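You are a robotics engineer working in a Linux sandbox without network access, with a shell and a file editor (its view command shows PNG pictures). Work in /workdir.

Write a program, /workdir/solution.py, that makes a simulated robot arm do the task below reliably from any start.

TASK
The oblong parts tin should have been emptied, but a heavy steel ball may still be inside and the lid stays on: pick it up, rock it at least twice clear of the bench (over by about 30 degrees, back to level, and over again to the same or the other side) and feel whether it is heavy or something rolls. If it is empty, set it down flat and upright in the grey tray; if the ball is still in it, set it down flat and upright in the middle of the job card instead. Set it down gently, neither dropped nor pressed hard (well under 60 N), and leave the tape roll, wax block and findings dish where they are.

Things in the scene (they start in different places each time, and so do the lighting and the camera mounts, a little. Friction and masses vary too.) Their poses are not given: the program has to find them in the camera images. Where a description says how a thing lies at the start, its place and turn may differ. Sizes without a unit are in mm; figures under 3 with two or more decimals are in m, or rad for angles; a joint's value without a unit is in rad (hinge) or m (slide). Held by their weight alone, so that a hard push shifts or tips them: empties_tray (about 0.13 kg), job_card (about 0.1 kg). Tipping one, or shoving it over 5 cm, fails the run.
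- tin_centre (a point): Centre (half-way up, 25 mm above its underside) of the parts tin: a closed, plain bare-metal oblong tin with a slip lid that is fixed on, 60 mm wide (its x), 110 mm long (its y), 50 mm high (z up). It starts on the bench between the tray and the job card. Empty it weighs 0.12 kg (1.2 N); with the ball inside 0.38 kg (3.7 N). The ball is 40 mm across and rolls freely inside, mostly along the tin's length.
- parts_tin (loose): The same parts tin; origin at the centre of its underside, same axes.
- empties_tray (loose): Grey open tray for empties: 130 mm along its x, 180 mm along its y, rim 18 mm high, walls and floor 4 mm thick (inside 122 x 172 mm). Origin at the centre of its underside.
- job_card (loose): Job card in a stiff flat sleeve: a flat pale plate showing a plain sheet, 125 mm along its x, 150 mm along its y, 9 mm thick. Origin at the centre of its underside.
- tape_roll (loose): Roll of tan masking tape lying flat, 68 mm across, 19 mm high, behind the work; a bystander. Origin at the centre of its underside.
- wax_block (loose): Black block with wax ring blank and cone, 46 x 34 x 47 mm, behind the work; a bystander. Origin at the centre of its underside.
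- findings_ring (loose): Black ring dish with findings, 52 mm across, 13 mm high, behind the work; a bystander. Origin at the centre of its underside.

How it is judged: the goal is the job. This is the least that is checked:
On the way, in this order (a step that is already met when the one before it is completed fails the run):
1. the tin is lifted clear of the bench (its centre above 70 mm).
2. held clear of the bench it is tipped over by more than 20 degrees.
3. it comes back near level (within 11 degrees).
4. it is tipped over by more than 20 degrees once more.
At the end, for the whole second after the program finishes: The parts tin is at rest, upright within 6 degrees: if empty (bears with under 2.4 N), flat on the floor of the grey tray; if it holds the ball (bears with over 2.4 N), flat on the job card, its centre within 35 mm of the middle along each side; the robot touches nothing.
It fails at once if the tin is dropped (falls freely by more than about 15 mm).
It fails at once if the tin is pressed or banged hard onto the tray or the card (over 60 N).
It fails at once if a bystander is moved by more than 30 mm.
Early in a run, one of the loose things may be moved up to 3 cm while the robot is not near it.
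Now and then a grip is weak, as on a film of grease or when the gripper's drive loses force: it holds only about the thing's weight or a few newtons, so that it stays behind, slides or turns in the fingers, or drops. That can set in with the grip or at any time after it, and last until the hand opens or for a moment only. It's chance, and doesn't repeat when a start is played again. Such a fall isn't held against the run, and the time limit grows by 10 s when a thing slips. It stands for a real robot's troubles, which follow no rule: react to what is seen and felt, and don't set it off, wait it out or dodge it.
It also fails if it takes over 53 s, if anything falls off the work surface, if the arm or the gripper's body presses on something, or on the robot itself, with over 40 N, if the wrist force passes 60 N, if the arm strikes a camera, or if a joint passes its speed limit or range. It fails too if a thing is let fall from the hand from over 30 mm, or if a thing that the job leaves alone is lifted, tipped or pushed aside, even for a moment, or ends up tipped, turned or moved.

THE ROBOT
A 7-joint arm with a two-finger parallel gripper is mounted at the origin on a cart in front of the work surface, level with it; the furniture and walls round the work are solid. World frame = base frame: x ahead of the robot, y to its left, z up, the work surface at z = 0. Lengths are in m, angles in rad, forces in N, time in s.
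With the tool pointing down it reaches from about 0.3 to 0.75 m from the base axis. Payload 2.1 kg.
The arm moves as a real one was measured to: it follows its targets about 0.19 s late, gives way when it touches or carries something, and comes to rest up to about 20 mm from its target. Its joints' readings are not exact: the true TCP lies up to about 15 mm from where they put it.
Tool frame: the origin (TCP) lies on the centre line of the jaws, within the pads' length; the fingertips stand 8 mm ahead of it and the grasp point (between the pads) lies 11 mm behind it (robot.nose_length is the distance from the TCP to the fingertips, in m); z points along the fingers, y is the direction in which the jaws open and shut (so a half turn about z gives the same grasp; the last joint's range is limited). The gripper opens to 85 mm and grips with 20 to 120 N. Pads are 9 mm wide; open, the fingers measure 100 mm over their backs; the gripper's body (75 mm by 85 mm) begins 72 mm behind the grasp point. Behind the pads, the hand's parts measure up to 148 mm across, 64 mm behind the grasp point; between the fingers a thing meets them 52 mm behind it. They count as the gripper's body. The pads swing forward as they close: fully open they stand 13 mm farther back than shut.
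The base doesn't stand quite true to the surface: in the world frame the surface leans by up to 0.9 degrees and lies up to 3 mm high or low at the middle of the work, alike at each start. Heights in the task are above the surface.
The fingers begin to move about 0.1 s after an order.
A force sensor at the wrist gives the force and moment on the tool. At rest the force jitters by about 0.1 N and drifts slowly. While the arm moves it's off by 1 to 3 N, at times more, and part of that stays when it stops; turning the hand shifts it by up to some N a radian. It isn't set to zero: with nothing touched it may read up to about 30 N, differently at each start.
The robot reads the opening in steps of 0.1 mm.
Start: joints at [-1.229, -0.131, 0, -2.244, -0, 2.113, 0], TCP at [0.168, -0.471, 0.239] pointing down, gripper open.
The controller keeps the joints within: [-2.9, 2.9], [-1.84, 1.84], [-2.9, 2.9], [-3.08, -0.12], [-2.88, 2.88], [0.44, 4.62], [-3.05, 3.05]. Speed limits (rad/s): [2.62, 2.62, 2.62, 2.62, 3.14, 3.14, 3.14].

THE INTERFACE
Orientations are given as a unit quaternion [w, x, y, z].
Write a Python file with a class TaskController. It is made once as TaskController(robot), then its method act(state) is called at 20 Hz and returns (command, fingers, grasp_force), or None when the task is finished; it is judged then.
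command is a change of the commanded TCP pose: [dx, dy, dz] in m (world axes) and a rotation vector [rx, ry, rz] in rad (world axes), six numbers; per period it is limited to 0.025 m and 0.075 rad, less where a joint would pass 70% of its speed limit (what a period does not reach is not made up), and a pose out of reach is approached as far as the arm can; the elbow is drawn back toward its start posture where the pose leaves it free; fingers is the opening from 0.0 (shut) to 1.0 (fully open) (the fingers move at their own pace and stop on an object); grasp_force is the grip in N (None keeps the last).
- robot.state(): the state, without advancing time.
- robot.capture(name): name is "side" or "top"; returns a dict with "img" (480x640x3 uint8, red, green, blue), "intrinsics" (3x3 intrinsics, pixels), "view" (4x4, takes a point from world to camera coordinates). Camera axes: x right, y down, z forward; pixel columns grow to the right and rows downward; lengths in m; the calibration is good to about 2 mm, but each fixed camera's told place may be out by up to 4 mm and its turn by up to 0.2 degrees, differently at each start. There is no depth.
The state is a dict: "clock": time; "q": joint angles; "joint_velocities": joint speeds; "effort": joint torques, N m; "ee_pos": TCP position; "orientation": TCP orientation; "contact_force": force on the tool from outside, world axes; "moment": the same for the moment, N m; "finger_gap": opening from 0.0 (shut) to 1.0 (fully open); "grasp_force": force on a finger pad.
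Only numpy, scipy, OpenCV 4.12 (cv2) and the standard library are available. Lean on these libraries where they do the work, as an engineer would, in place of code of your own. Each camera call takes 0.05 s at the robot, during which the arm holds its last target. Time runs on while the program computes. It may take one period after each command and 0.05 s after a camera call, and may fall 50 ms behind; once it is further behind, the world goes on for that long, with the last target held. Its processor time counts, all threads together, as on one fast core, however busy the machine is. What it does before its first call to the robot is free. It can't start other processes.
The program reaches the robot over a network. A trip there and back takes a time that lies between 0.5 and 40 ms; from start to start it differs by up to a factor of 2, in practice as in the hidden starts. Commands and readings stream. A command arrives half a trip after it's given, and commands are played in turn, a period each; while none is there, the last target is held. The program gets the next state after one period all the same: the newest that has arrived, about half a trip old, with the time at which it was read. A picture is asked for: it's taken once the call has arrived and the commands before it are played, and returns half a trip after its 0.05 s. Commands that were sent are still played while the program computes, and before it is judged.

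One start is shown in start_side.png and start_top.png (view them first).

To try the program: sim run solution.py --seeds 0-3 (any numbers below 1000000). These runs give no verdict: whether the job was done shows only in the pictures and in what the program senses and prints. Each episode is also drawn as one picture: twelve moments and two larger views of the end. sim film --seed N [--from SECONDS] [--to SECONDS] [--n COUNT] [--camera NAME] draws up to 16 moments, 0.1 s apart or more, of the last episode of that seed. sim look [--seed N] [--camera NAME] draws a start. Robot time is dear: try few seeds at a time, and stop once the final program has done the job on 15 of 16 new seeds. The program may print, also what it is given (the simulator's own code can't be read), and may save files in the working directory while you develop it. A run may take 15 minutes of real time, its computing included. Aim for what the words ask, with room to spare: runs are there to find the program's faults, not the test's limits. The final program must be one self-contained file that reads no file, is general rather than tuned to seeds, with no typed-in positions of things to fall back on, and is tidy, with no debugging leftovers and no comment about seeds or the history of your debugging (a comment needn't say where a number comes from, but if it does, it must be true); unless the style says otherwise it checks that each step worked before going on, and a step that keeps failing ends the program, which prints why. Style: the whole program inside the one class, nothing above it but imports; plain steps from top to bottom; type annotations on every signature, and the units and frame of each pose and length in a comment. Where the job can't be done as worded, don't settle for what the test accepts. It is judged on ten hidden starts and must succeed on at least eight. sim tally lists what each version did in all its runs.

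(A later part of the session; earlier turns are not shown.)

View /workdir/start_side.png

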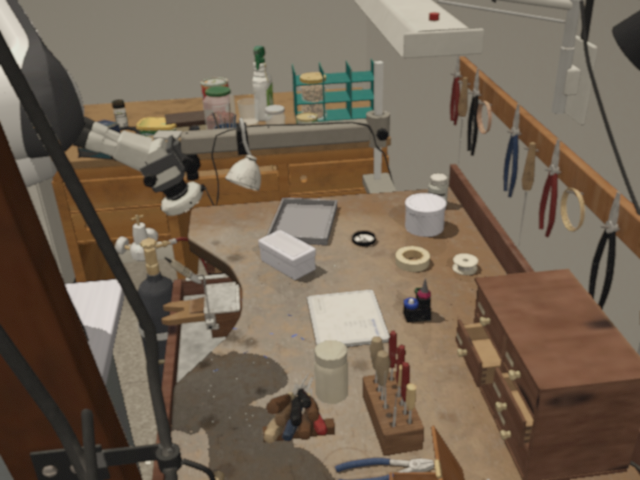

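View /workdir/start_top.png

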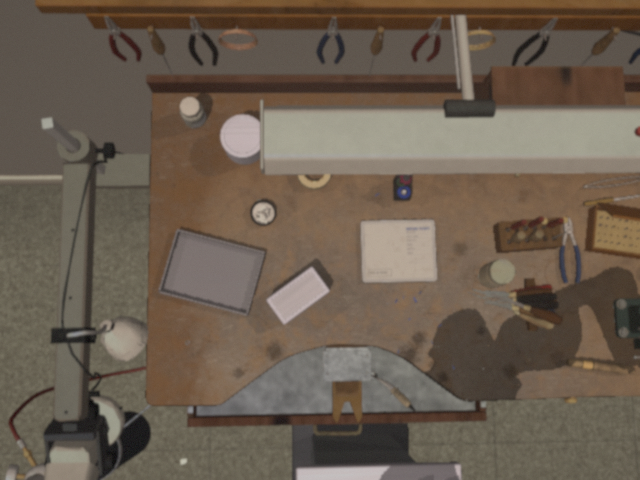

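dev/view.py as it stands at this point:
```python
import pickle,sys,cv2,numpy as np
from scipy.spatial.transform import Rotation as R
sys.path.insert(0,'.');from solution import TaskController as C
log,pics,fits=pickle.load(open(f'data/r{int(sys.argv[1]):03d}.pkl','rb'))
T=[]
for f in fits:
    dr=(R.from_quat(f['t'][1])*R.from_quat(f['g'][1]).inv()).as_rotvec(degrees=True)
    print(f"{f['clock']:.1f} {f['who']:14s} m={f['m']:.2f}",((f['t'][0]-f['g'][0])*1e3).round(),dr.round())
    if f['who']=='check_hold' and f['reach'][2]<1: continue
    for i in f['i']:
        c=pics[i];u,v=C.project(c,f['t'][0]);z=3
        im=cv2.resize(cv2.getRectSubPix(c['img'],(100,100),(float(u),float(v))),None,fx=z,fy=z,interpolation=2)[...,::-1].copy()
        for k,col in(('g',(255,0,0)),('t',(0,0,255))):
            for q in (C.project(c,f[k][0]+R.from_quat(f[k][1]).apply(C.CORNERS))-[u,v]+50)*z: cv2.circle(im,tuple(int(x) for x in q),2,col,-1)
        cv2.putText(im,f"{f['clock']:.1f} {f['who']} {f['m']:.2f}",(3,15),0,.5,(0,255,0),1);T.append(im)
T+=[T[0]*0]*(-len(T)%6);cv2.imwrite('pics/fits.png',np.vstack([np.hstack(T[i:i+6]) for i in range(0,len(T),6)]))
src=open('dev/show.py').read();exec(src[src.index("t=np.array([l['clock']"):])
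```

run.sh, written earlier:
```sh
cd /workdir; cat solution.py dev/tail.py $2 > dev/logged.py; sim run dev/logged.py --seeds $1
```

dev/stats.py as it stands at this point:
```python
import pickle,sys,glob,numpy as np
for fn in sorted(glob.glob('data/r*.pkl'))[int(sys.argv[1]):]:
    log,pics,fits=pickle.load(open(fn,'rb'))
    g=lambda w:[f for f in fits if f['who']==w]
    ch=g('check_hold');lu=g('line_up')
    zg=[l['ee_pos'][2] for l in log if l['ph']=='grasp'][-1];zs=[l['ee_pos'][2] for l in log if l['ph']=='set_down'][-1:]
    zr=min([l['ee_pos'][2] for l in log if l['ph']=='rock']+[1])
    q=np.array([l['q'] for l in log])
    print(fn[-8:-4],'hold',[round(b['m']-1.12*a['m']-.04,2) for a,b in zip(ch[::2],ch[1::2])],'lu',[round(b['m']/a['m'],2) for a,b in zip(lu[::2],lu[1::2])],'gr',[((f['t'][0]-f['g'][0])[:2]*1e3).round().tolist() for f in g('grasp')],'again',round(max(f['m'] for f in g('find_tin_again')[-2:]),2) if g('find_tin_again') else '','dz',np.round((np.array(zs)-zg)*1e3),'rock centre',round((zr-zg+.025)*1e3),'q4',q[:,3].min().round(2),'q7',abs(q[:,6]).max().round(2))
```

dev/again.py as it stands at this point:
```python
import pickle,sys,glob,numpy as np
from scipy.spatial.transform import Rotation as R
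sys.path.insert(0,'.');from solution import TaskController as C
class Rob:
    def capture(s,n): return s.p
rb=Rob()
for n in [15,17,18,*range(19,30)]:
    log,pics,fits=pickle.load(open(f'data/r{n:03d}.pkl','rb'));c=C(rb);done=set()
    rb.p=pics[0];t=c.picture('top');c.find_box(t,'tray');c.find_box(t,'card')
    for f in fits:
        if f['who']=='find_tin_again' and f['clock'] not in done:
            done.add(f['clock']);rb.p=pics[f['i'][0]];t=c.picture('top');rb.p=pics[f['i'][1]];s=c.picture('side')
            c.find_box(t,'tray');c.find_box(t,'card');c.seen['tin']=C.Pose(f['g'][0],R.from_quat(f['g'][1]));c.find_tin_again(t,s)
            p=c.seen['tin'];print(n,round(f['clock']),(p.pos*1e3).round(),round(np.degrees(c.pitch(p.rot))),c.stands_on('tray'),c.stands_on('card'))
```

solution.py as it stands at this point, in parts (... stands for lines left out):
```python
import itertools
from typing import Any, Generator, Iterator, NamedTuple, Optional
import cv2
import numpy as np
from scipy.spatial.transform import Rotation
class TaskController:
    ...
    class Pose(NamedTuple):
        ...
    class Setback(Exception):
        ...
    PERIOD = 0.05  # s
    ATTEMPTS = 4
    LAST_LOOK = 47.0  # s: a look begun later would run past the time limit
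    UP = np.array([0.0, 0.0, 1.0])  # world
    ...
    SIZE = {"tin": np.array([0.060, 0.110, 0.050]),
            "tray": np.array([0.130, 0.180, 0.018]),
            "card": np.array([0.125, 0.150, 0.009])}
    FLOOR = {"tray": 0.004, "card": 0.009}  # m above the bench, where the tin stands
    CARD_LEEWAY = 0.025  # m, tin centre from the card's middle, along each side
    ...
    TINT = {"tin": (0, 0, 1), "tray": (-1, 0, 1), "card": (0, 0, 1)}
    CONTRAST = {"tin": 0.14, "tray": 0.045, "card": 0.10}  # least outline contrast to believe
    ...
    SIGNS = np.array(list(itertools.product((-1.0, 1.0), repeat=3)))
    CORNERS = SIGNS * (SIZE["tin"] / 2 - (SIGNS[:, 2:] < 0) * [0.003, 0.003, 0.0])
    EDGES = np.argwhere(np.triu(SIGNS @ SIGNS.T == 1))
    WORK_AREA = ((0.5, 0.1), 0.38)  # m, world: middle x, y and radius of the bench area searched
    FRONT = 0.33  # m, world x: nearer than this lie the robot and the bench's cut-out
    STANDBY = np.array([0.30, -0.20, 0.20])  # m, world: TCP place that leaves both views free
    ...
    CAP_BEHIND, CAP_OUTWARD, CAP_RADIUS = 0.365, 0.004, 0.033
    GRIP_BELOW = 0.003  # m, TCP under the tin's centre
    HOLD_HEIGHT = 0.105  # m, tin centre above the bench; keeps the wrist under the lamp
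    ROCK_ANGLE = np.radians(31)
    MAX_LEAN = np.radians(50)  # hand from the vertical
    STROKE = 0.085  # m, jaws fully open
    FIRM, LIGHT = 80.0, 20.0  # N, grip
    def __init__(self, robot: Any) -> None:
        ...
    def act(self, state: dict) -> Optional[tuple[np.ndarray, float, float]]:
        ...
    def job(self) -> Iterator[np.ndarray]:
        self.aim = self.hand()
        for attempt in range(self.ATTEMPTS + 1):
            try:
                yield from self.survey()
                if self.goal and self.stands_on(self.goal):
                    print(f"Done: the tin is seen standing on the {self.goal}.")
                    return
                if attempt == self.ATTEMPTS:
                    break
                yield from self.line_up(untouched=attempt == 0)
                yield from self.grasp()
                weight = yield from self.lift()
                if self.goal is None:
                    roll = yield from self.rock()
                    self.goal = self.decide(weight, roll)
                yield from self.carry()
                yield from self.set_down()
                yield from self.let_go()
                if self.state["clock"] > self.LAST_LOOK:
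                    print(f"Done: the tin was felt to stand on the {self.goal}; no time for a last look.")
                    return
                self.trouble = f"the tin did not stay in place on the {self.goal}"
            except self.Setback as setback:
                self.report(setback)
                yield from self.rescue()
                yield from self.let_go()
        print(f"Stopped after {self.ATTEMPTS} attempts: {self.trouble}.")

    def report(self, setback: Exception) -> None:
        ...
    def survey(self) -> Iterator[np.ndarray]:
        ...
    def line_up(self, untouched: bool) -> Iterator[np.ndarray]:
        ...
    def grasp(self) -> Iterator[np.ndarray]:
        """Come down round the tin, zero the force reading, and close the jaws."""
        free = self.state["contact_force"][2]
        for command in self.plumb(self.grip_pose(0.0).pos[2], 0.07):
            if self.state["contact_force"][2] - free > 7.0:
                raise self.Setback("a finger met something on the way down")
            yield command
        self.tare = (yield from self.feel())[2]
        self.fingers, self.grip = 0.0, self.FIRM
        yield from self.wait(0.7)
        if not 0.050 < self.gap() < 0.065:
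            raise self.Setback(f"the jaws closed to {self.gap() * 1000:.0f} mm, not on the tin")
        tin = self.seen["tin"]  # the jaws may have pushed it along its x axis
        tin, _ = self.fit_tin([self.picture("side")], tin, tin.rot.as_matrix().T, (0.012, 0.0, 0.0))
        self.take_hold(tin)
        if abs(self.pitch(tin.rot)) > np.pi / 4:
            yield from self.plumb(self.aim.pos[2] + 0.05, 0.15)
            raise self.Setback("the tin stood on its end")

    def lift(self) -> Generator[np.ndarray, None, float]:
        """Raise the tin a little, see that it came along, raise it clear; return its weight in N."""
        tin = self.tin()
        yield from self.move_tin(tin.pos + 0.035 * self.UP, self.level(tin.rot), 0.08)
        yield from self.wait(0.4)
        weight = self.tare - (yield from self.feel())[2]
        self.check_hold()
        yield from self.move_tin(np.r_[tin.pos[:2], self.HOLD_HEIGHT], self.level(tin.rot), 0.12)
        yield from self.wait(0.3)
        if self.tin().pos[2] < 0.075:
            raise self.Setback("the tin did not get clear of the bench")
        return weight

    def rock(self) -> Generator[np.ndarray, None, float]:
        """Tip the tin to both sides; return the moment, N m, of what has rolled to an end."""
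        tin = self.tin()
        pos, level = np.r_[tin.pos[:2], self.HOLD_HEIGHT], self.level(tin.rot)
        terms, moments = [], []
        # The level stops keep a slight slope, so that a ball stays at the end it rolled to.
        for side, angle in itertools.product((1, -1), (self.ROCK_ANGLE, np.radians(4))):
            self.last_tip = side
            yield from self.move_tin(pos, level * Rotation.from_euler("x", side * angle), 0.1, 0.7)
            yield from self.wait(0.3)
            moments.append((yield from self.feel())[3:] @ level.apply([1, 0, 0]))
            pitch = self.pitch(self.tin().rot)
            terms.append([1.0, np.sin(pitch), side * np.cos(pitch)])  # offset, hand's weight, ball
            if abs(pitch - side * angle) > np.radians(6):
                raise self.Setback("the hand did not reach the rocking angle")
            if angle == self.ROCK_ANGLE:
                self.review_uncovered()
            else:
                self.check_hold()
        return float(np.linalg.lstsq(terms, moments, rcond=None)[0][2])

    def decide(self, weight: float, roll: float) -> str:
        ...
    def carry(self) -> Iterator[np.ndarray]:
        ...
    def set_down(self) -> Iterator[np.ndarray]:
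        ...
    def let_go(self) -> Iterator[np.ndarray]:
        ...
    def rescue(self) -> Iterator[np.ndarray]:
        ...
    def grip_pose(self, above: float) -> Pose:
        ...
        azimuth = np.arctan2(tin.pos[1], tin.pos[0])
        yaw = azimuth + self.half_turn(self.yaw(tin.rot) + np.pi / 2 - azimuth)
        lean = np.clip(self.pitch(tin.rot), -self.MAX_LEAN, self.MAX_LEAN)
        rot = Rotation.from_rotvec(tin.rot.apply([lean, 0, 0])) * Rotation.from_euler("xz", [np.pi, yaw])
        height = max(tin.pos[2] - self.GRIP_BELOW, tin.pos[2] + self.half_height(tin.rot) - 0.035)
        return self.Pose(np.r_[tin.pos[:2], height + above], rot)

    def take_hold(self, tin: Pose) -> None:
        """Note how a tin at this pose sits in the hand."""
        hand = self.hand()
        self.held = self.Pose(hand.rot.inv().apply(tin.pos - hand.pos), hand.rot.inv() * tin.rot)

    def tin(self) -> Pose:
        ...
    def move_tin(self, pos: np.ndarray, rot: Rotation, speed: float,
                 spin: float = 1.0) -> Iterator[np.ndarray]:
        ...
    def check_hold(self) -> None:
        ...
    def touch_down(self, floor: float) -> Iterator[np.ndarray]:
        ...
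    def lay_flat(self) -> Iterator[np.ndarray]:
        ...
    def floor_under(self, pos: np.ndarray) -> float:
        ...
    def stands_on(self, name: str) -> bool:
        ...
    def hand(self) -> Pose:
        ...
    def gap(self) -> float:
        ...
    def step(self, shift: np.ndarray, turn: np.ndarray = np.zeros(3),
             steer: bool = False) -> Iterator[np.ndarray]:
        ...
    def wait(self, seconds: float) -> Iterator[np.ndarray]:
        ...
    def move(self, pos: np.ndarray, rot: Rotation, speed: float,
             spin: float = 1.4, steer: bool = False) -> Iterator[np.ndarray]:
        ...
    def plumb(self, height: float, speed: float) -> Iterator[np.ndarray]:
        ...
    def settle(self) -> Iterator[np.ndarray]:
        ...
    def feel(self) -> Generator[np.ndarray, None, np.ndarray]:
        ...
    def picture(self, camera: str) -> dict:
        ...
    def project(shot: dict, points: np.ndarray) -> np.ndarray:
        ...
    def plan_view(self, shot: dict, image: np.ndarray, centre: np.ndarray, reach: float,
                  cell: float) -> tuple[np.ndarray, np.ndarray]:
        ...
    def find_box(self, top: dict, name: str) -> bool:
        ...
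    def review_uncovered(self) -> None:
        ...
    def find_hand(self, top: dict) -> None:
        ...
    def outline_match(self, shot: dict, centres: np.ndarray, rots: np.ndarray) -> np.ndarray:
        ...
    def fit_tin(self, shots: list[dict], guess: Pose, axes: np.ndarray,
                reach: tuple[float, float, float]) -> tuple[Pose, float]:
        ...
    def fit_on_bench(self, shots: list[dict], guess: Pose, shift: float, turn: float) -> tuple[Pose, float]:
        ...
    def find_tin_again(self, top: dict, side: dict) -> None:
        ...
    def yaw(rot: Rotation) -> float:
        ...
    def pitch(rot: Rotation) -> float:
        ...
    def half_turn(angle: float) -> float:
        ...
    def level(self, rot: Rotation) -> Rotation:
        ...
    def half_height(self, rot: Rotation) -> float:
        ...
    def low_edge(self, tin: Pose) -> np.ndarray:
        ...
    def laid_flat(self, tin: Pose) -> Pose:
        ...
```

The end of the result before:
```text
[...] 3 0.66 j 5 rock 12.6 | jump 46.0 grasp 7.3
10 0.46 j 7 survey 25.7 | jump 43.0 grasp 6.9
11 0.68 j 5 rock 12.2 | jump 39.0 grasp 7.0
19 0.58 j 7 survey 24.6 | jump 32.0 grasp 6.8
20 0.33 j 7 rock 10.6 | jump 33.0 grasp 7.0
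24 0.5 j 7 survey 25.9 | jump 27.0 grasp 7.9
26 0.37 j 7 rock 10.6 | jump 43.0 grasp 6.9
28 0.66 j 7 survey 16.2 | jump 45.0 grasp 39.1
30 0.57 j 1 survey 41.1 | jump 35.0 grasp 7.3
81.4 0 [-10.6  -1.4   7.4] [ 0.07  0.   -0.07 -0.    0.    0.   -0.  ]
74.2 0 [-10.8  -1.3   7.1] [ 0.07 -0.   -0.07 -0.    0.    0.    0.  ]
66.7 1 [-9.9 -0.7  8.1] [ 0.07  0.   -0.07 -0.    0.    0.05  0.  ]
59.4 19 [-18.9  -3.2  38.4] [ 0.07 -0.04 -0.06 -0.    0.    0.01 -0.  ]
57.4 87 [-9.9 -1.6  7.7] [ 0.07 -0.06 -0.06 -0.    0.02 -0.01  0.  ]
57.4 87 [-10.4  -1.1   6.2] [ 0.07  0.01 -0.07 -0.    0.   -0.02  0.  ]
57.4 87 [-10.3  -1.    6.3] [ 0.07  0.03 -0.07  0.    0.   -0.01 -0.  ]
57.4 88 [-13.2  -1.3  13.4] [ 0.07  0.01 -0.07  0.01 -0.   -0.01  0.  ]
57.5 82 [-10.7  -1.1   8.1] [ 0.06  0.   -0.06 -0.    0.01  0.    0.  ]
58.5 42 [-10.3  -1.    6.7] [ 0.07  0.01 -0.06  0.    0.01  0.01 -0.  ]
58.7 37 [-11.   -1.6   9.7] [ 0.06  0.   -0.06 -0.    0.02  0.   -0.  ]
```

```bash
cd /workdir; python - <<'E'
s=open('solution.py').read()
def rep(a,b):
    global s
    assert s.count(a)==1,a
    s=s.replace(a,b)
rep("""        self.fingers, self.grip = 0.0, self.FIRM
        yield from self.wait(0.7)
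""","""        self.grip = self.FIRM
        for opening in np.linspace(0.070, 0.054, 7):  # m; slowly, so that the pads do not strike
            self.fingers = opening / self.STROKE
            yield from self.wait(self.PERIOD)
        self.fingers = 0.0
        yield from self.wait(0.5)
""")
rep("""        yield from self.move_tin(np.r_[tin.pos[:2], self.HOLD_HEIGHT], self.level(tin.rot), 0.12)
""","""        # Rocking mostly across the arm's reach keeps the wrist from lining up its joints.
        skew = self.half_turn(self.yaw(tin.rot) - np.arctan2(tin.pos[1], tin.pos[0]))
        rot = Rotation.from_euler("z", self.yaw(tin.rot) - skew + np.clip(skew, -0.55, 0.55))
        yield from self.move_tin(np.r_[tin.pos[:2], self.HOLD_HEIGHT], rot, 0.12, 0.7)
""")
rep("""        tin = self.tin()
        pos, level = np.r_[tin.pos[:2], self.HOLD_HEIGHT], self.level(tin.rot)
""","""        tin = self.tin()
        pos, level = np.r_[tin.pos[:2], self.HOLD_HEIGHT], self.level(tin.rot)  # world
""")
open('solution.py','w').write(s)
E
python - <<'E'
import pickle,numpy as np,glob
for fn in sorted(glob.glob('data/r*.pkl')):
  log,_,_=pickle.load(open(fn,'rb'))
  w=[(round(l['clock'],1),round(l['grasp_force'])) for l in log if l['ph'] in('lift','rock','carry','set_down') and l['grasp_force']<70]
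  if w: print(fn,len(w),w[:3],w[-1],min(x[1] for x in w))
E
bash dev/run.sh 11; bash dev/run.sh 2;python - <<'E'
import pickle,numpy as np
for n in (31,32):
  log,_,_=pickle.load(open(f'data/r{n:03d}.pkl','rb'))
  print([(round(l['finger_gap']*85,1),round(l['grasp_force']),round(l['contact_force'][2]-log[0]['contact_force'][2])) for l in log if l['ph']=='grasp' and l['finger_gap']<.99])
E
python dev/stats.py 31
```

```text
data/r013.pkl 45 [(11.2, 5), (11.2, 0), (11.3, 0)] (13.4, 0) 0
data/r014.pkl 204 [(11.3, 26), (11.4, 23), (11.4, 23)] (21.9, 23) 23
data/r015.pkl 5 [(15.2, 0), (15.2, 0), (15.3, 0)] (15.4, 0) 0
data/r016.pkl 265 [(10.7, 15), (10.8, 11), (10.8, 11)] (24.3, 10) 9
data/r019.pkl 271 [(7.2, 36), (7.4, 36), (7.4, 36)] (21.3, 40) 36
data/r020.pkl 277 [(7.4, 31), (7.6, 31), (7.6, 31)] (21.8, 34) 30
data/r025.pkl 13 [(7.3, 14), (7.4, 13), (7.5, 13)] (8.0, 12) 12
data/r027.pkl 5 [(18.8, 0), (18.8, 0), (18.9, 0)] (19.0, 0) 0
data/r029.pkl 25 [(7.5, 8), (7.6, 4), (7.6, 4)] (8.7, 0) 0
data/r030.pkl 5 [(18.3, 0), (18.4, 0), (18.4, 0)] (18.5, 0) 0
seed 11: ran (28.12 s, 0.88 s of it while the program computed)
  peaks (forces smoothed over 0.04 s; joint_speed as a share of its limit): {'wrist_N': 10.8, 'joint_speed': 0.43}
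  printed:
    hand_error [-10.  -1.   0.] side [6. 2. 0.]
    moved tray [  6. -21.   0.] 12.5
    The tin weighs 3.82 N; rolling moment 0.059 N m.
    hand_error [-10.   1.   0.] side [6. 2. 0.]
    Done: the tin is seen standing on the card.
    /workdir/data/r031.pkl
    final off [ 3.  1. 30.] 1
seed 11 drawn, picture: /workdir/pics/film_47_11.png
1 run
seed 2: ran (27.92 s, 0.91 s of it while the program computed)
  peaks (forces smoothed over 0.04 s; joint_speed as a share of its limit): {'wrist_N': 14.91, 'joint_speed': 0.44}
  printed:
    hand_error [-1.  0.  0.] side [-3.  2.  0.]
    moved card [ 9. 27.  0.] 11.7
    The tin weighs 1.35 N; rolling moment -0.006 N m.
    hand_error [-1.  3.  0.] side [-3.  2.  0.]
    Done: the tin is seen standing on the tray.
    /workdir/data/r032.pkl
    final off [ 5.  5. 20.] 2
seed 2 drawn, picture: /workdir/pics/film_48_2.png
1 run
[(80.3, 0, 0), (72.9, 0, 0), (65.9, 0, 0), (62.3, 0, 1), (59.7, 4, 7), (57.9, 65, -1), (57.4, 87, 0), (57.4, 87, 5), (57.4, 86, -2), (57.4, 87, 3), (59.2, 23, 0), (59.7, 5, 0), (59.7, 5, 1), (59.7, 4, 1)]
[(80.3, 0, 0), (72.9, 0, 0), (65.9, 0, 0), (62.2, 0, 0), (59.7, 7, 9), (57.9, 65, 0), (57.4, 86, -1), (57.4, 86, 4), (57.4, 87, 5), (57.4, 87, 5), (57.4, 87, 6), (57.4, 87, 6), (57.4, 87, 5), (57.4, 87, 6)]
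r031 hold [-0.16, -0.17, -0.18, -0.19] lu [1.01] gr [[-1.0, 1.0]] again 1.43 dz [11.] rock centre 90 q4 -2.74 q7 1.94
r032 hold [-0.14, -0.16, -0.15, -0.17] lu [1.0] gr [[-2.0, 2.0]] again 1.47 dz [-0.] rock centre 95 q4 -2.76 q7 2.09
```

```bash
cd /workdir; python dev/view.py 31; sim tally | tail -8
```

View /workdir/pics/plot.png

```text
1.6 survey         m=1.90 [0. 1. 0.] [0. 0. 0.]
1.6 survey         m=1.52 [6. 2. 0.] [0. 0. 0.]
4.4 line_up        m=1.44 [0. 0. 0.] [0. 0. 0.]
4.4 line_up        m=1.45 [-1.  1.  0.] [0. 0. 2.]
7.7 grasp          m=0.88 [-1.  1.  0.] [0. 0. 0.]
9.2 check_hold     m=1.03 [-1. -1. -2.] [ 0. -0. -0.]
9.2 check_hold     m=1.03 [-1. -1. -2.] [ 0. -0. -0.]
14.2 check_hold     m=1.07 [-1. -0. -0.] [-0. -0. -0.]
14.2 check_hold     m=1.07 [-1. -0. -0.] [-33.  10.  -0.]
17.9 check_hold     m=1.16 [-1. -0. -1.] [-1.  0. -0.]
17.9 check_hold     m=1.16 [-1. -0. -1.] [ 32. -10.   0.]
20.6 check_hold     m=1.26 [ 2. -1. -0.] [0. 0. 0.]
20.6 check_hold     m=1.26 [ 2. -1. -0.] [34. -5. -0.]
26.1 find_tin_again m=1.42 [2. 1. 0.] [0. 0. 1.]
26.1 find_tin_again m=0.63 [ 1. 37.  0.] [-0.  0. -1.]
26.1 find_tin_again m=0.66 [30. 21.  0.] [ 0.  0. 30.]
26.1 find_tin_again m=0.51 [ 24. -26.   0.] [ -0.  -0. -30.]
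26.1 find_tin_again m=1.43 [ 0.  0. -1.] [0. 0. 0.]
version 12, dev/logged.py: 1 runs, on seeds 8; peak wrist force 15 N, highest fall 2 mm, largest shift of a thing to be left alone 105 mm
version 13, dev/logged.py: 8 runs, on seeds 200-206,237; peak wrist force 15 N, highest fall 1 mm, largest shift of a thing to be left alone 214 mm
version 14, dev/logged.py: 1 runs, on seeds 201; peak wrist force 12 N, highest fall 34 mm, largest shift of a thing to be left alone 0 mm
version 15, dev/logged.py: 1 runs, on seeds 8; peak wrist force 16 N, highest fall 1 mm, largest shift of a thing to be left alone 254 mm
version 16, dev/logged.py: 1 runs, on seeds 206; peak wrist force 13 N, highest fall 5 mm, largest shift of a thing to be left alone 216 mm
version 17, dev/logged.py: 1 runs, on seeds 201; peak wrist force 12 N, highest fall 38 mm, largest shift of a thing to be left alone 0 mm
version 18, dev/logged.py: 2 runs, on seeds 2,11; peak wrist force 15 N, highest fall 0 mm, largest shift of a thing to be left alone 205 mm
The program as it stands hasn't run.
```

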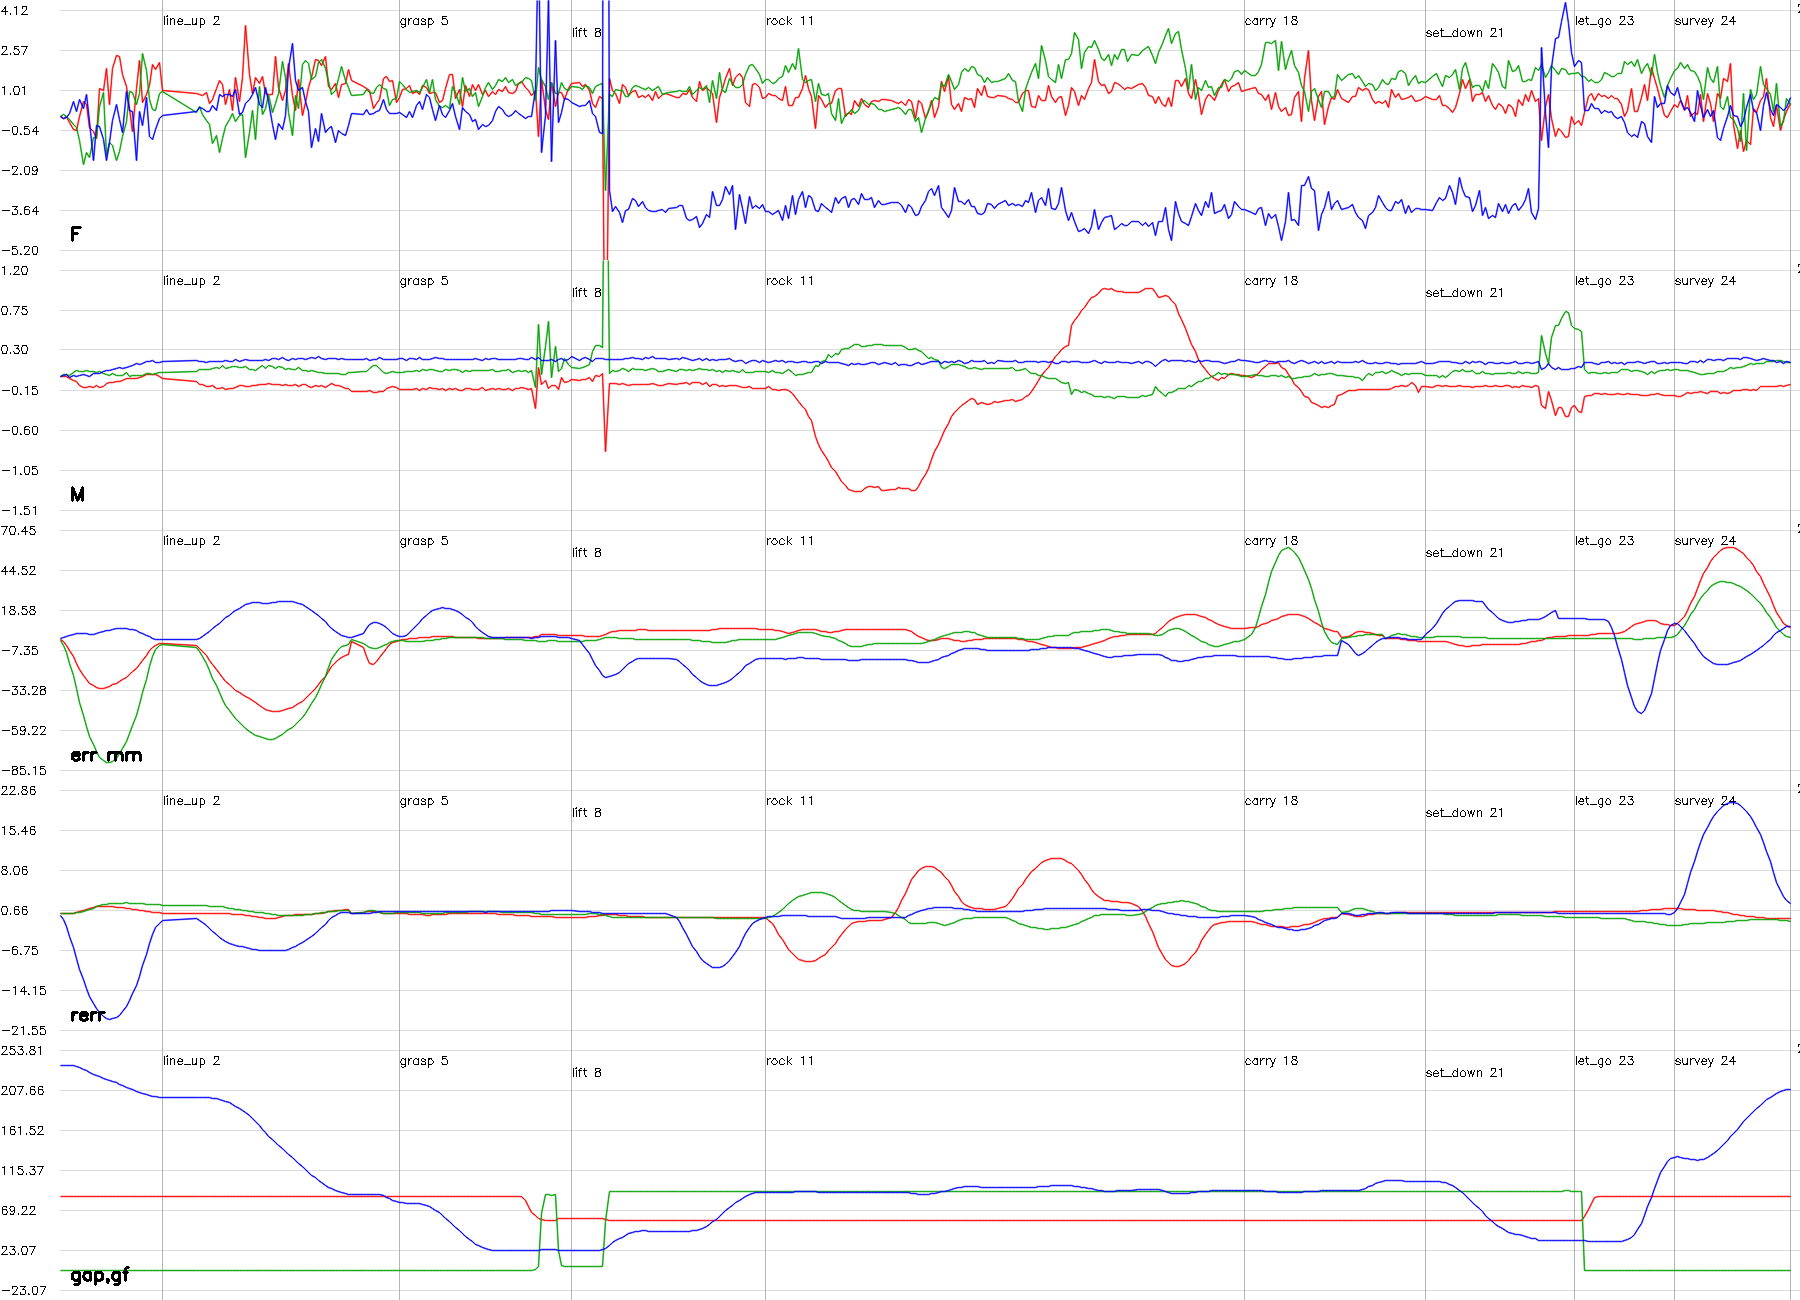

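```bash
cd /workdir; sim tally; python - <<'E'
import pickle,numpy as np,cv2
T=[]
for n in (26,28,29,31):
  log,pics,fits=pickle.load(open(f'data/r{n:03d}.pkl','rb'))
  a=fits[0]['t'][0];b=[l for l in log if l['ph']=='set_down'][-1]['ee_pos'];print(n,'tin travel mm',round(np.linalg.norm(a-b)*1e3))
  s=[p for p in pics if p['cam']=='side']
  T.append(np.vstack([s[0]['img'][140:440,130:560,::-1],s[-1]['img'][140:440,130:560,::-1]]))
cv2.imwrite('pics/a.png',np.hstack(T))
E
```

View /workdir/pics/a.png

```text
versions 1-6: 28 runs
version 7, dev/logged.py: 1 runs, on seeds 4; peak wrist force 15 N, highest fall 22 mm, largest shift of a thing to be left alone 261 mm
version 8, dev/logged.py: 1 runs, on seeds 4; peak wrist force 11 N, highest fall 1 mm, largest shift of a thing to be left alone 225 mm
version 9, dev/logged.py: 1 runs, on seeds 10; peak wrist force 11 N, highest fall 34 mm, largest shift of a thing to be left alone 264 mm
version 10, dev/logged.py: 1 runs, on seeds 4; peak wrist force 11 N, highest fall 1 mm, largest shift of a thing to be left alone 186 mm
version 11, dev/logged.py: 1 runs, on seeds 5; peak wrist force 12 N, highest fall 2 mm, largest shift of a thing to be left alone 231 mm
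version 12, dev/logged.py: 1 runs, on seeds 8; peak wrist force 15 N, highest fall 2 mm, largest shift of a thing to be left alone 105 mm
version 13, dev/logged.py: 8 runs, on seeds 200-206,237; peak wrist force 15 N, highest fall 1 mm, largest shift of a thing to be left alone 214 mm
version 14, dev/logged.py: 1 runs, on seeds 201; peak wrist force 12 N, highest fall 34 mm, largest shift of a thing to be left alone 0 mm
version 15, dev/logged.py: 1 runs, on seeds 8; peak wrist force 16 N, highest fall 1 mm, largest shift of a thing to be left alone 254 mm
version 16, dev/logged.py: 1 runs, on seeds 206; peak wrist force 13 N, highest fall 5 mm, largest shift of a thing to be left alone 216 mm
version 17, dev/logged.py: 1 runs, on seeds 201; peak wrist force 12 N, highest fall 38 mm, largest shift of a thing to be left alone 0 mm
version 18, dev/logged.py: 2 runs, on seeds 2,11; peak wrist force 15 N, highest fall 0 mm, largest shift of a thing to be left alone 205 mm
The program as it stands hasn't run.
26 tin travel mm 191
28 tin travel mm 230
29 tin travel mm 190
31 tin travel mm 178
```

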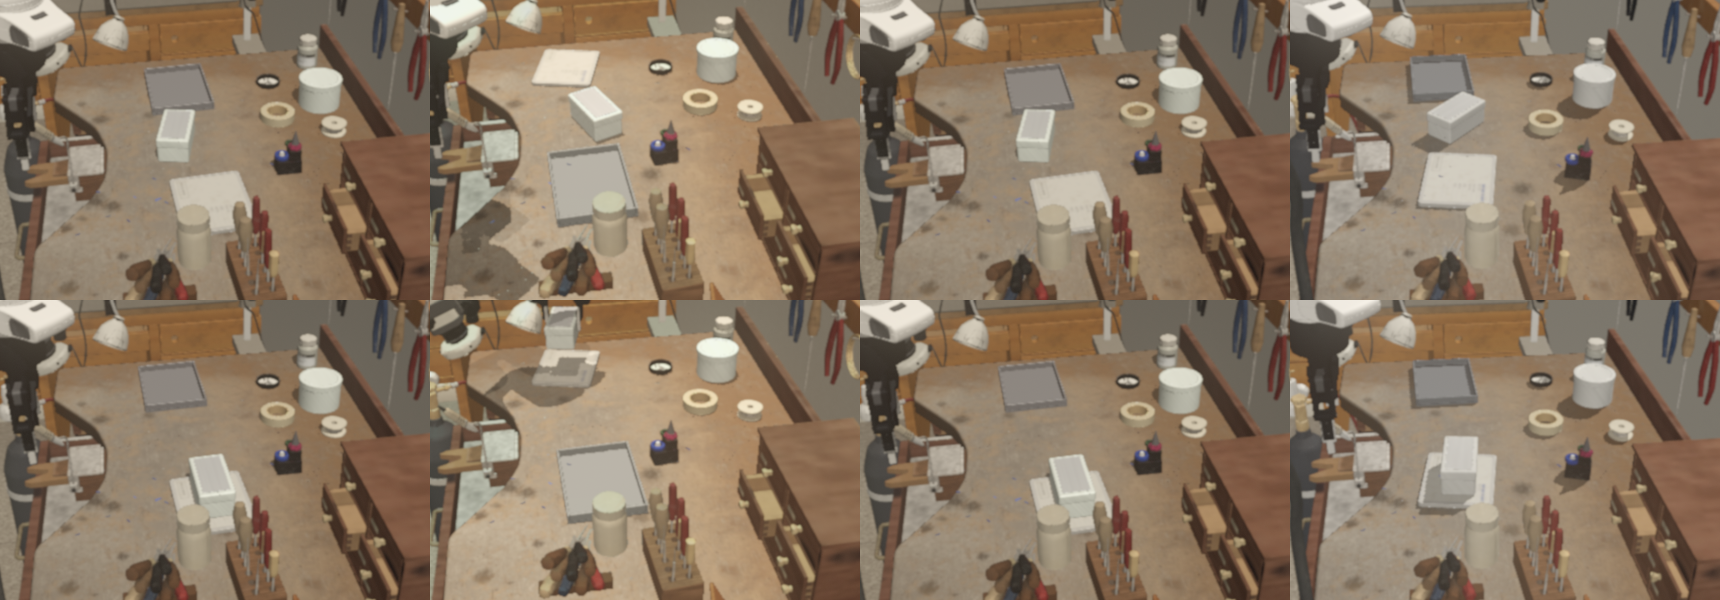

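```bash
cd /workdir; python - <<'E'
s=open('solution.py').read()
def rep(a,b):
    global s
    assert s.count(a)==1,a
    s=s.replace(a,b)
def body(start,end,new):
    global s
    i=s.index(start);j=s.index(end,i);s=s[:i]+new+s[j:]
body("        self.grip = self.FIRM\n        for opening",'        tin = self.seen["tin"]  # the jaws',"        yield from self.close_jaws()\n")
rep("    def take_hold(",'''    def close_jaws(self) -> Iterator[np.ndarray]:
        """Close on the tin and check the opening and the pad force; grip again if it feels weak."""
        self.grip = self.FIRM
        for _ in range(3):
            for opening in np.linspace(0.070, 0.054, 7):  # m; slowly, so that the pads do not strike
                self.fingers = opening / self.STROKE
                yield from self.wait(self.PERIOD)
            self.fingers = 0.0
            yield from self.wait(0.5)
            if not 0.050 < self.gap() < 0.065:
                raise self.Setback(f"the jaws closed to {self.gap() * 1000:.0f} mm, not on the tin")
            if self.state["grasp_force"] > self.FIRM / 2:
                return
            print(f"The pads press with only {self.state['grasp_force']:.0f} N: gripping again.")
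            self.fingers = 1.0
            yield from self.wait(0.4)
        raise self.Setback("the grip stays weak")

    def take_hold(''')
rep('''                    print(f"Done: the tin is seen standing on the {self.goal}.")''','''                    print(f"Done: the tin is seen in place on the {self.goal}.")''')
open('solution.py','w').write(s)
E
python -m pyflakes solution.py 2>/dev/null; awk 'length>110' solution.py; sim run solution.py --seeds 1000-1007
```

```text
seed 1000: ran (27.27 s, 0.97 s of it while the program computed)
  peaks (forces smoothed over 0.04 s; joint_speed as a share of its limit): {'wrist_N': 7.59, 'joint_speed': 0.36}
  printed:
    The tin weighs 4.14 N; rolling moment 0.062 N m.
    Done: the tin is seen in place on the card.
seed 1001: ran (28.69 s, 0.78 s of it while the program computed)
  peaks (forces smoothed over 0.04 s; joint_speed as a share of its limit): {'wrist_N': 6.48, 'joint_speed': 0.5}
  printed:
    The tin weighs 3.66 N; rolling moment 0.061 N m.
    Done: the tin is seen in place on the card.
seed 1002: ran (27.85 s, 0.93 s of it while the program computed)
  peaks (forces smoothed over 0.04 s; joint_speed as a share of its limit): {'wrist_N': 7.99, 'joint_speed': 0.39}
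  printed:
    The tin weighs 1.38 N; rolling moment -0.009 N m.
    Done: the tin is seen in place on the tray.
seed 1003: ran (29.19 s, 0.92 s of it while the program computed)
  peaks (forces smoothed over 0.04 s; joint_speed as a share of its limit): {'wrist_N': 9.48, 'joint_speed': 0.31}
  printed:
    The pads press with only 4 N: gripping again.
    The tin weighs 3.59 N; rolling moment 0.055 N m.
    Done: the tin is seen in place on the card.
seed 1004: ran (27.99 s, 0.88 s of it while the program computed)
  peaks (forces smoothed over 0.04 s; joint_speed as a share of its limit): {'wrist_N': 8.5, 'joint_speed': 0.39}
  printed:
    The tin weighs 1.36 N; rolling moment -0.008 N m.
    Done: the tin is seen in place on the tray.
seed 1005: ran (27.52 s, 0.88 s of it while the program computed)
  peaks (forces smoothed over 0.04 s; joint_speed as a share of its limit): {'wrist_N': 8.37, 'joint_speed': 0.32}
  printed:
    The tin weighs 1.37 N; rolling moment -0.001 N m.
    Done: the tin is seen in place on the tray.
seed 1006: ran (27.84 s, 0.87 s of it while the program computed)
  peaks (forces smoothed over 0.04 s; joint_speed as a share of its limit): {'wrist_N': 8.88, 'joint_speed': 0.42}
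  printed:
    The tin weighs 1.04 N; rolling moment -0.006 N m.
    Done: the tin is seen in place on the tray.
seed 1007: ran (29.16 s, 0.97 s of it while the program computed)
  peaks (forces smoothed over 0.04 s; joint_speed as a share of its limit): {'wrist_N': 9.75, 'joint_speed': 0.45}
  printed:
    The pads press with only 3 N: gripping again.
    The tin weighs 4.01 N; rolling moment 0.076 N m.
    Done: the tin is seen in place on the card.
seed 1000 drawn, picture: /workdir/pics/film_56_1000.png
seed 1001 drawn, picture: /workdir/pics/film_56_1001.png
seed 1002 drawn, picture: /workdir/pics/film_56_1002.png
seed 1003 drawn, picture: /workdir/pics/film_56_1003.png
seed 1004 drawn, picture: /workdir/pics/film_56_1004.png
seed 1005 drawn, picture: /workdir/pics/film_56_1005.png
seed 1006 drawn, picture: /workdir/pics/film_56_1006.png
seed 1007 drawn, picture: /workdir/pics/film_56_1007.png
8 run
```

```bash
cd /workdir; sim run solution.py --seeds 1008-1015; sim tally | tail -3; python - <<'E'
import cv2,numpy as np,glob
T=[]
for s in range(1000,1016):
    im=cv2.imread(sorted(glob.glob(f'pics/film_*_{s}.png'))[-1]);t=np.hstack([im[675+140:675+370,130:480],im[675+150:675+380,780:1030]]);t=cv2.resize(t,None,fx=.8,fy=.8,interpolation=3);cv2.putText(t,str(s),(3,18),0,.6,(0,255,0),2);T.append(t)
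cv2.imwrite('pics/a.png',np.vstack([np.hstack(T[i:i+4]) for i in range(0,16,4)]))
E
```

View /workdir/pics/a.png

```text
seed 1008: ran (30.17 s, 0.91 s of it while the program computed)
  peaks (forces smoothed over 0.04 s; joint_speed as a share of its limit): {'wrist_N': 8.1, 'joint_speed': 0.47}
  printed:
    The tin weighs 4.08 N; rolling moment 0.075 N m.
    Done: the tin is seen in place on the card.
seed 1009: ran (28.82 s, 0.88 s of it while the program computed)
  peaks (forces smoothed over 0.04 s; joint_speed as a share of its limit): {'wrist_N': 9.65, 'joint_speed': 0.41}
  printed:
    The tin weighs 3.73 N; rolling moment 0.078 N m.
    Done: the tin is seen in place on the card.
seed 1010: ran (27.4 s, 0.84 s of it while the program computed)
  peaks (forces smoothed over 0.04 s; joint_speed as a share of its limit): {'wrist_N': 9.06, 'joint_speed': 0.53}
  printed:
    The tin weighs 3.77 N; rolling moment 0.085 N m.
    Done: the tin is seen in place on the card.
seed 1011: ran (28.62 s, 0.93 s of it while the program computed)
  peaks (forces smoothed over 0.04 s; joint_speed as a share of its limit): {'wrist_N': 7.95, 'joint_speed': 0.43}
  printed:
    The tin weighs 3.89 N; rolling moment 0.073 N m.
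    Done: the tin is seen in place on the card.
seed 1012: ran (27.69 s, 0.99 s of it while the program computed)
  peaks (forces smoothed over 0.04 s; joint_speed as a share of its limit): {'wrist_N': 8.07, 'joint_speed': 0.56}
  printed:
    The tin weighs 1.39 N; rolling moment -0.006 N m.
    Done: the tin is seen in place on the tray.
seed 1013: ran (27.87 s, 0.88 s of it while the program computed)
  peaks (forces smoothed over 0.04 s; joint_speed as a share of its limit): {'wrist_N': 7.14, 'joint_speed': 0.34}
  printed:
    The tin weighs 1.37 N; rolling moment -0.017 N m.
    Done: the tin is seen in place on the tray.
seed 1014: ran (30.11 s, 0.92 s of it while the program computed)
  peaks (forces smoothed over 0.04 s; joint_speed as a share of its limit): {'wrist_N': 8.8, 'joint_speed': 0.5}
  printed:
    The tin weighs 3.93 N; rolling moment 0.066 N m.
    Done: the tin is seen in place on the card.
seed 1015: ran (27.09 s, 0.83 s of it while the program computed)
  peaks (forces smoothed over 0.04 s; joint_speed as a share of its limit): {'wrist_N': 8.37, 'joint_speed': 0.42}
  printed:
    The tin weighs 3.65 N; rolling moment 0.067 N m.
    Done: the tin is seen in place on the card.
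seed 1008 drawn, picture: /workdir/pics/film_64_1008.png
seed 1009 drawn, picture: /workdir/pics/film_64_1009.png
seed 1010 drawn, picture: /workdir/pics/film_64_1010.png
seed 1011 drawn, picture: /workdir/pics/film_64_1011.png
seed 1012 drawn, picture: /workdir/pics/film_64_1012.png
seed 1013 drawn, picture: /workdir/pics/film_64_1013.png
seed 1014 drawn, picture: /workdir/pics/film_64_1014.png
seed 1015 drawn, picture: /workdir/pics/film_64_1015.png
8 run
version 17, dev/logged.py: 1 runs, on seeds 201; peak wrist force 12 N, highest fall 38 mm, largest shift of a thing to be left alone 0 mm
version 18, dev/logged.py: 2 runs, on seeds 2,11; peak wrist force 15 N, highest fall 0 mm, largest shift of a thing to be left alone 205 mm
version 19, solution.py as it stands: 16 runs, on seeds 1000-1015; peak wrist force 10 N, highest fall 1 mm, largest shift of a thing to be left alone 267 mm
```

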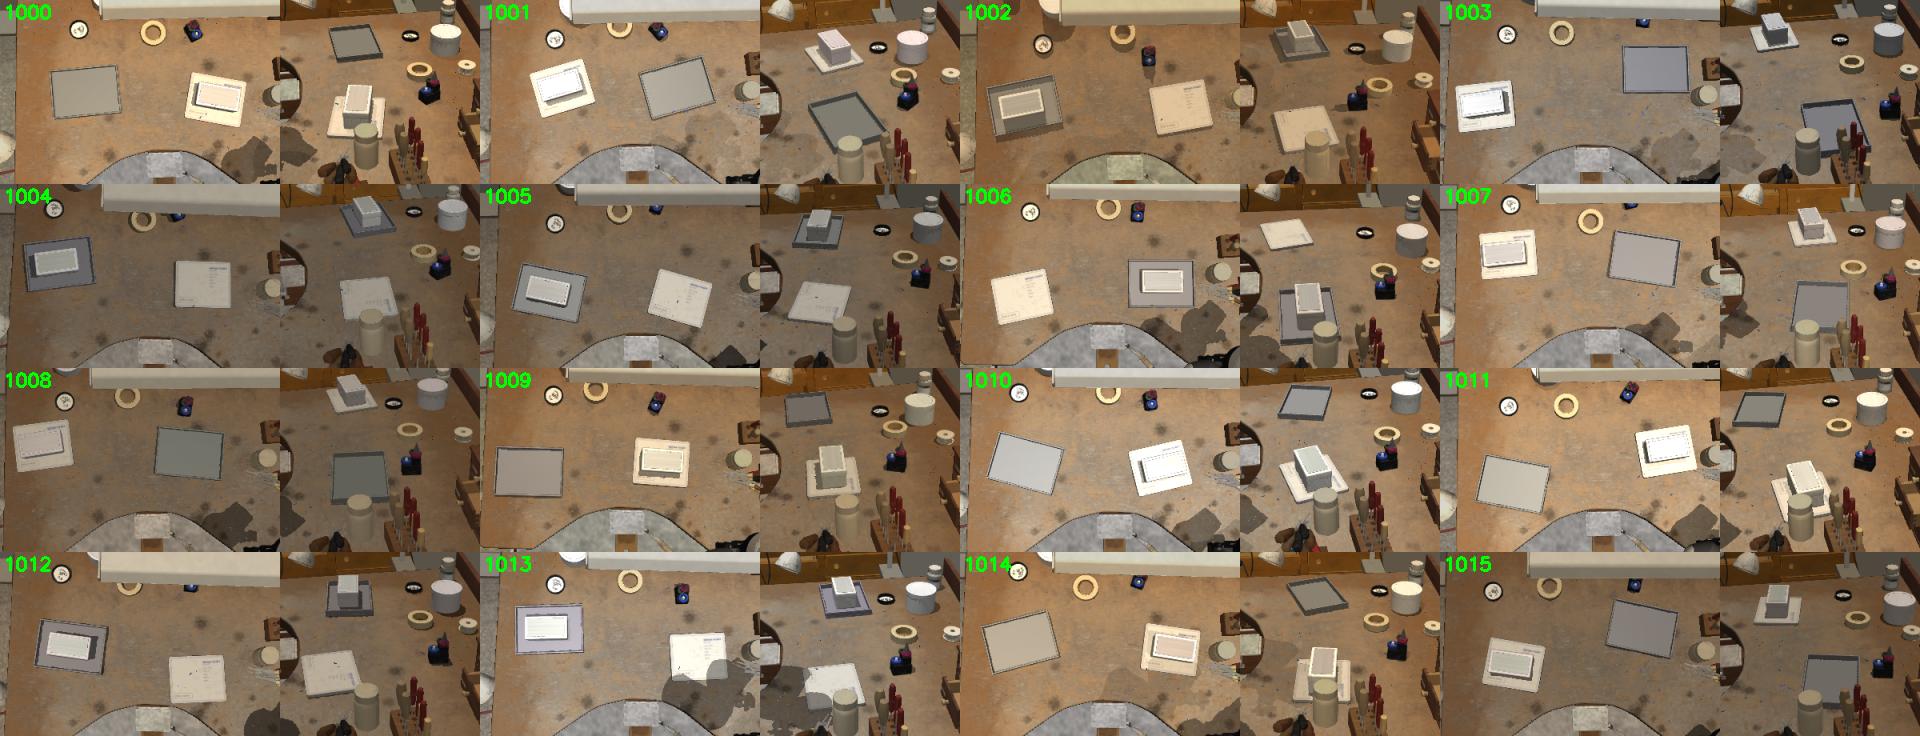

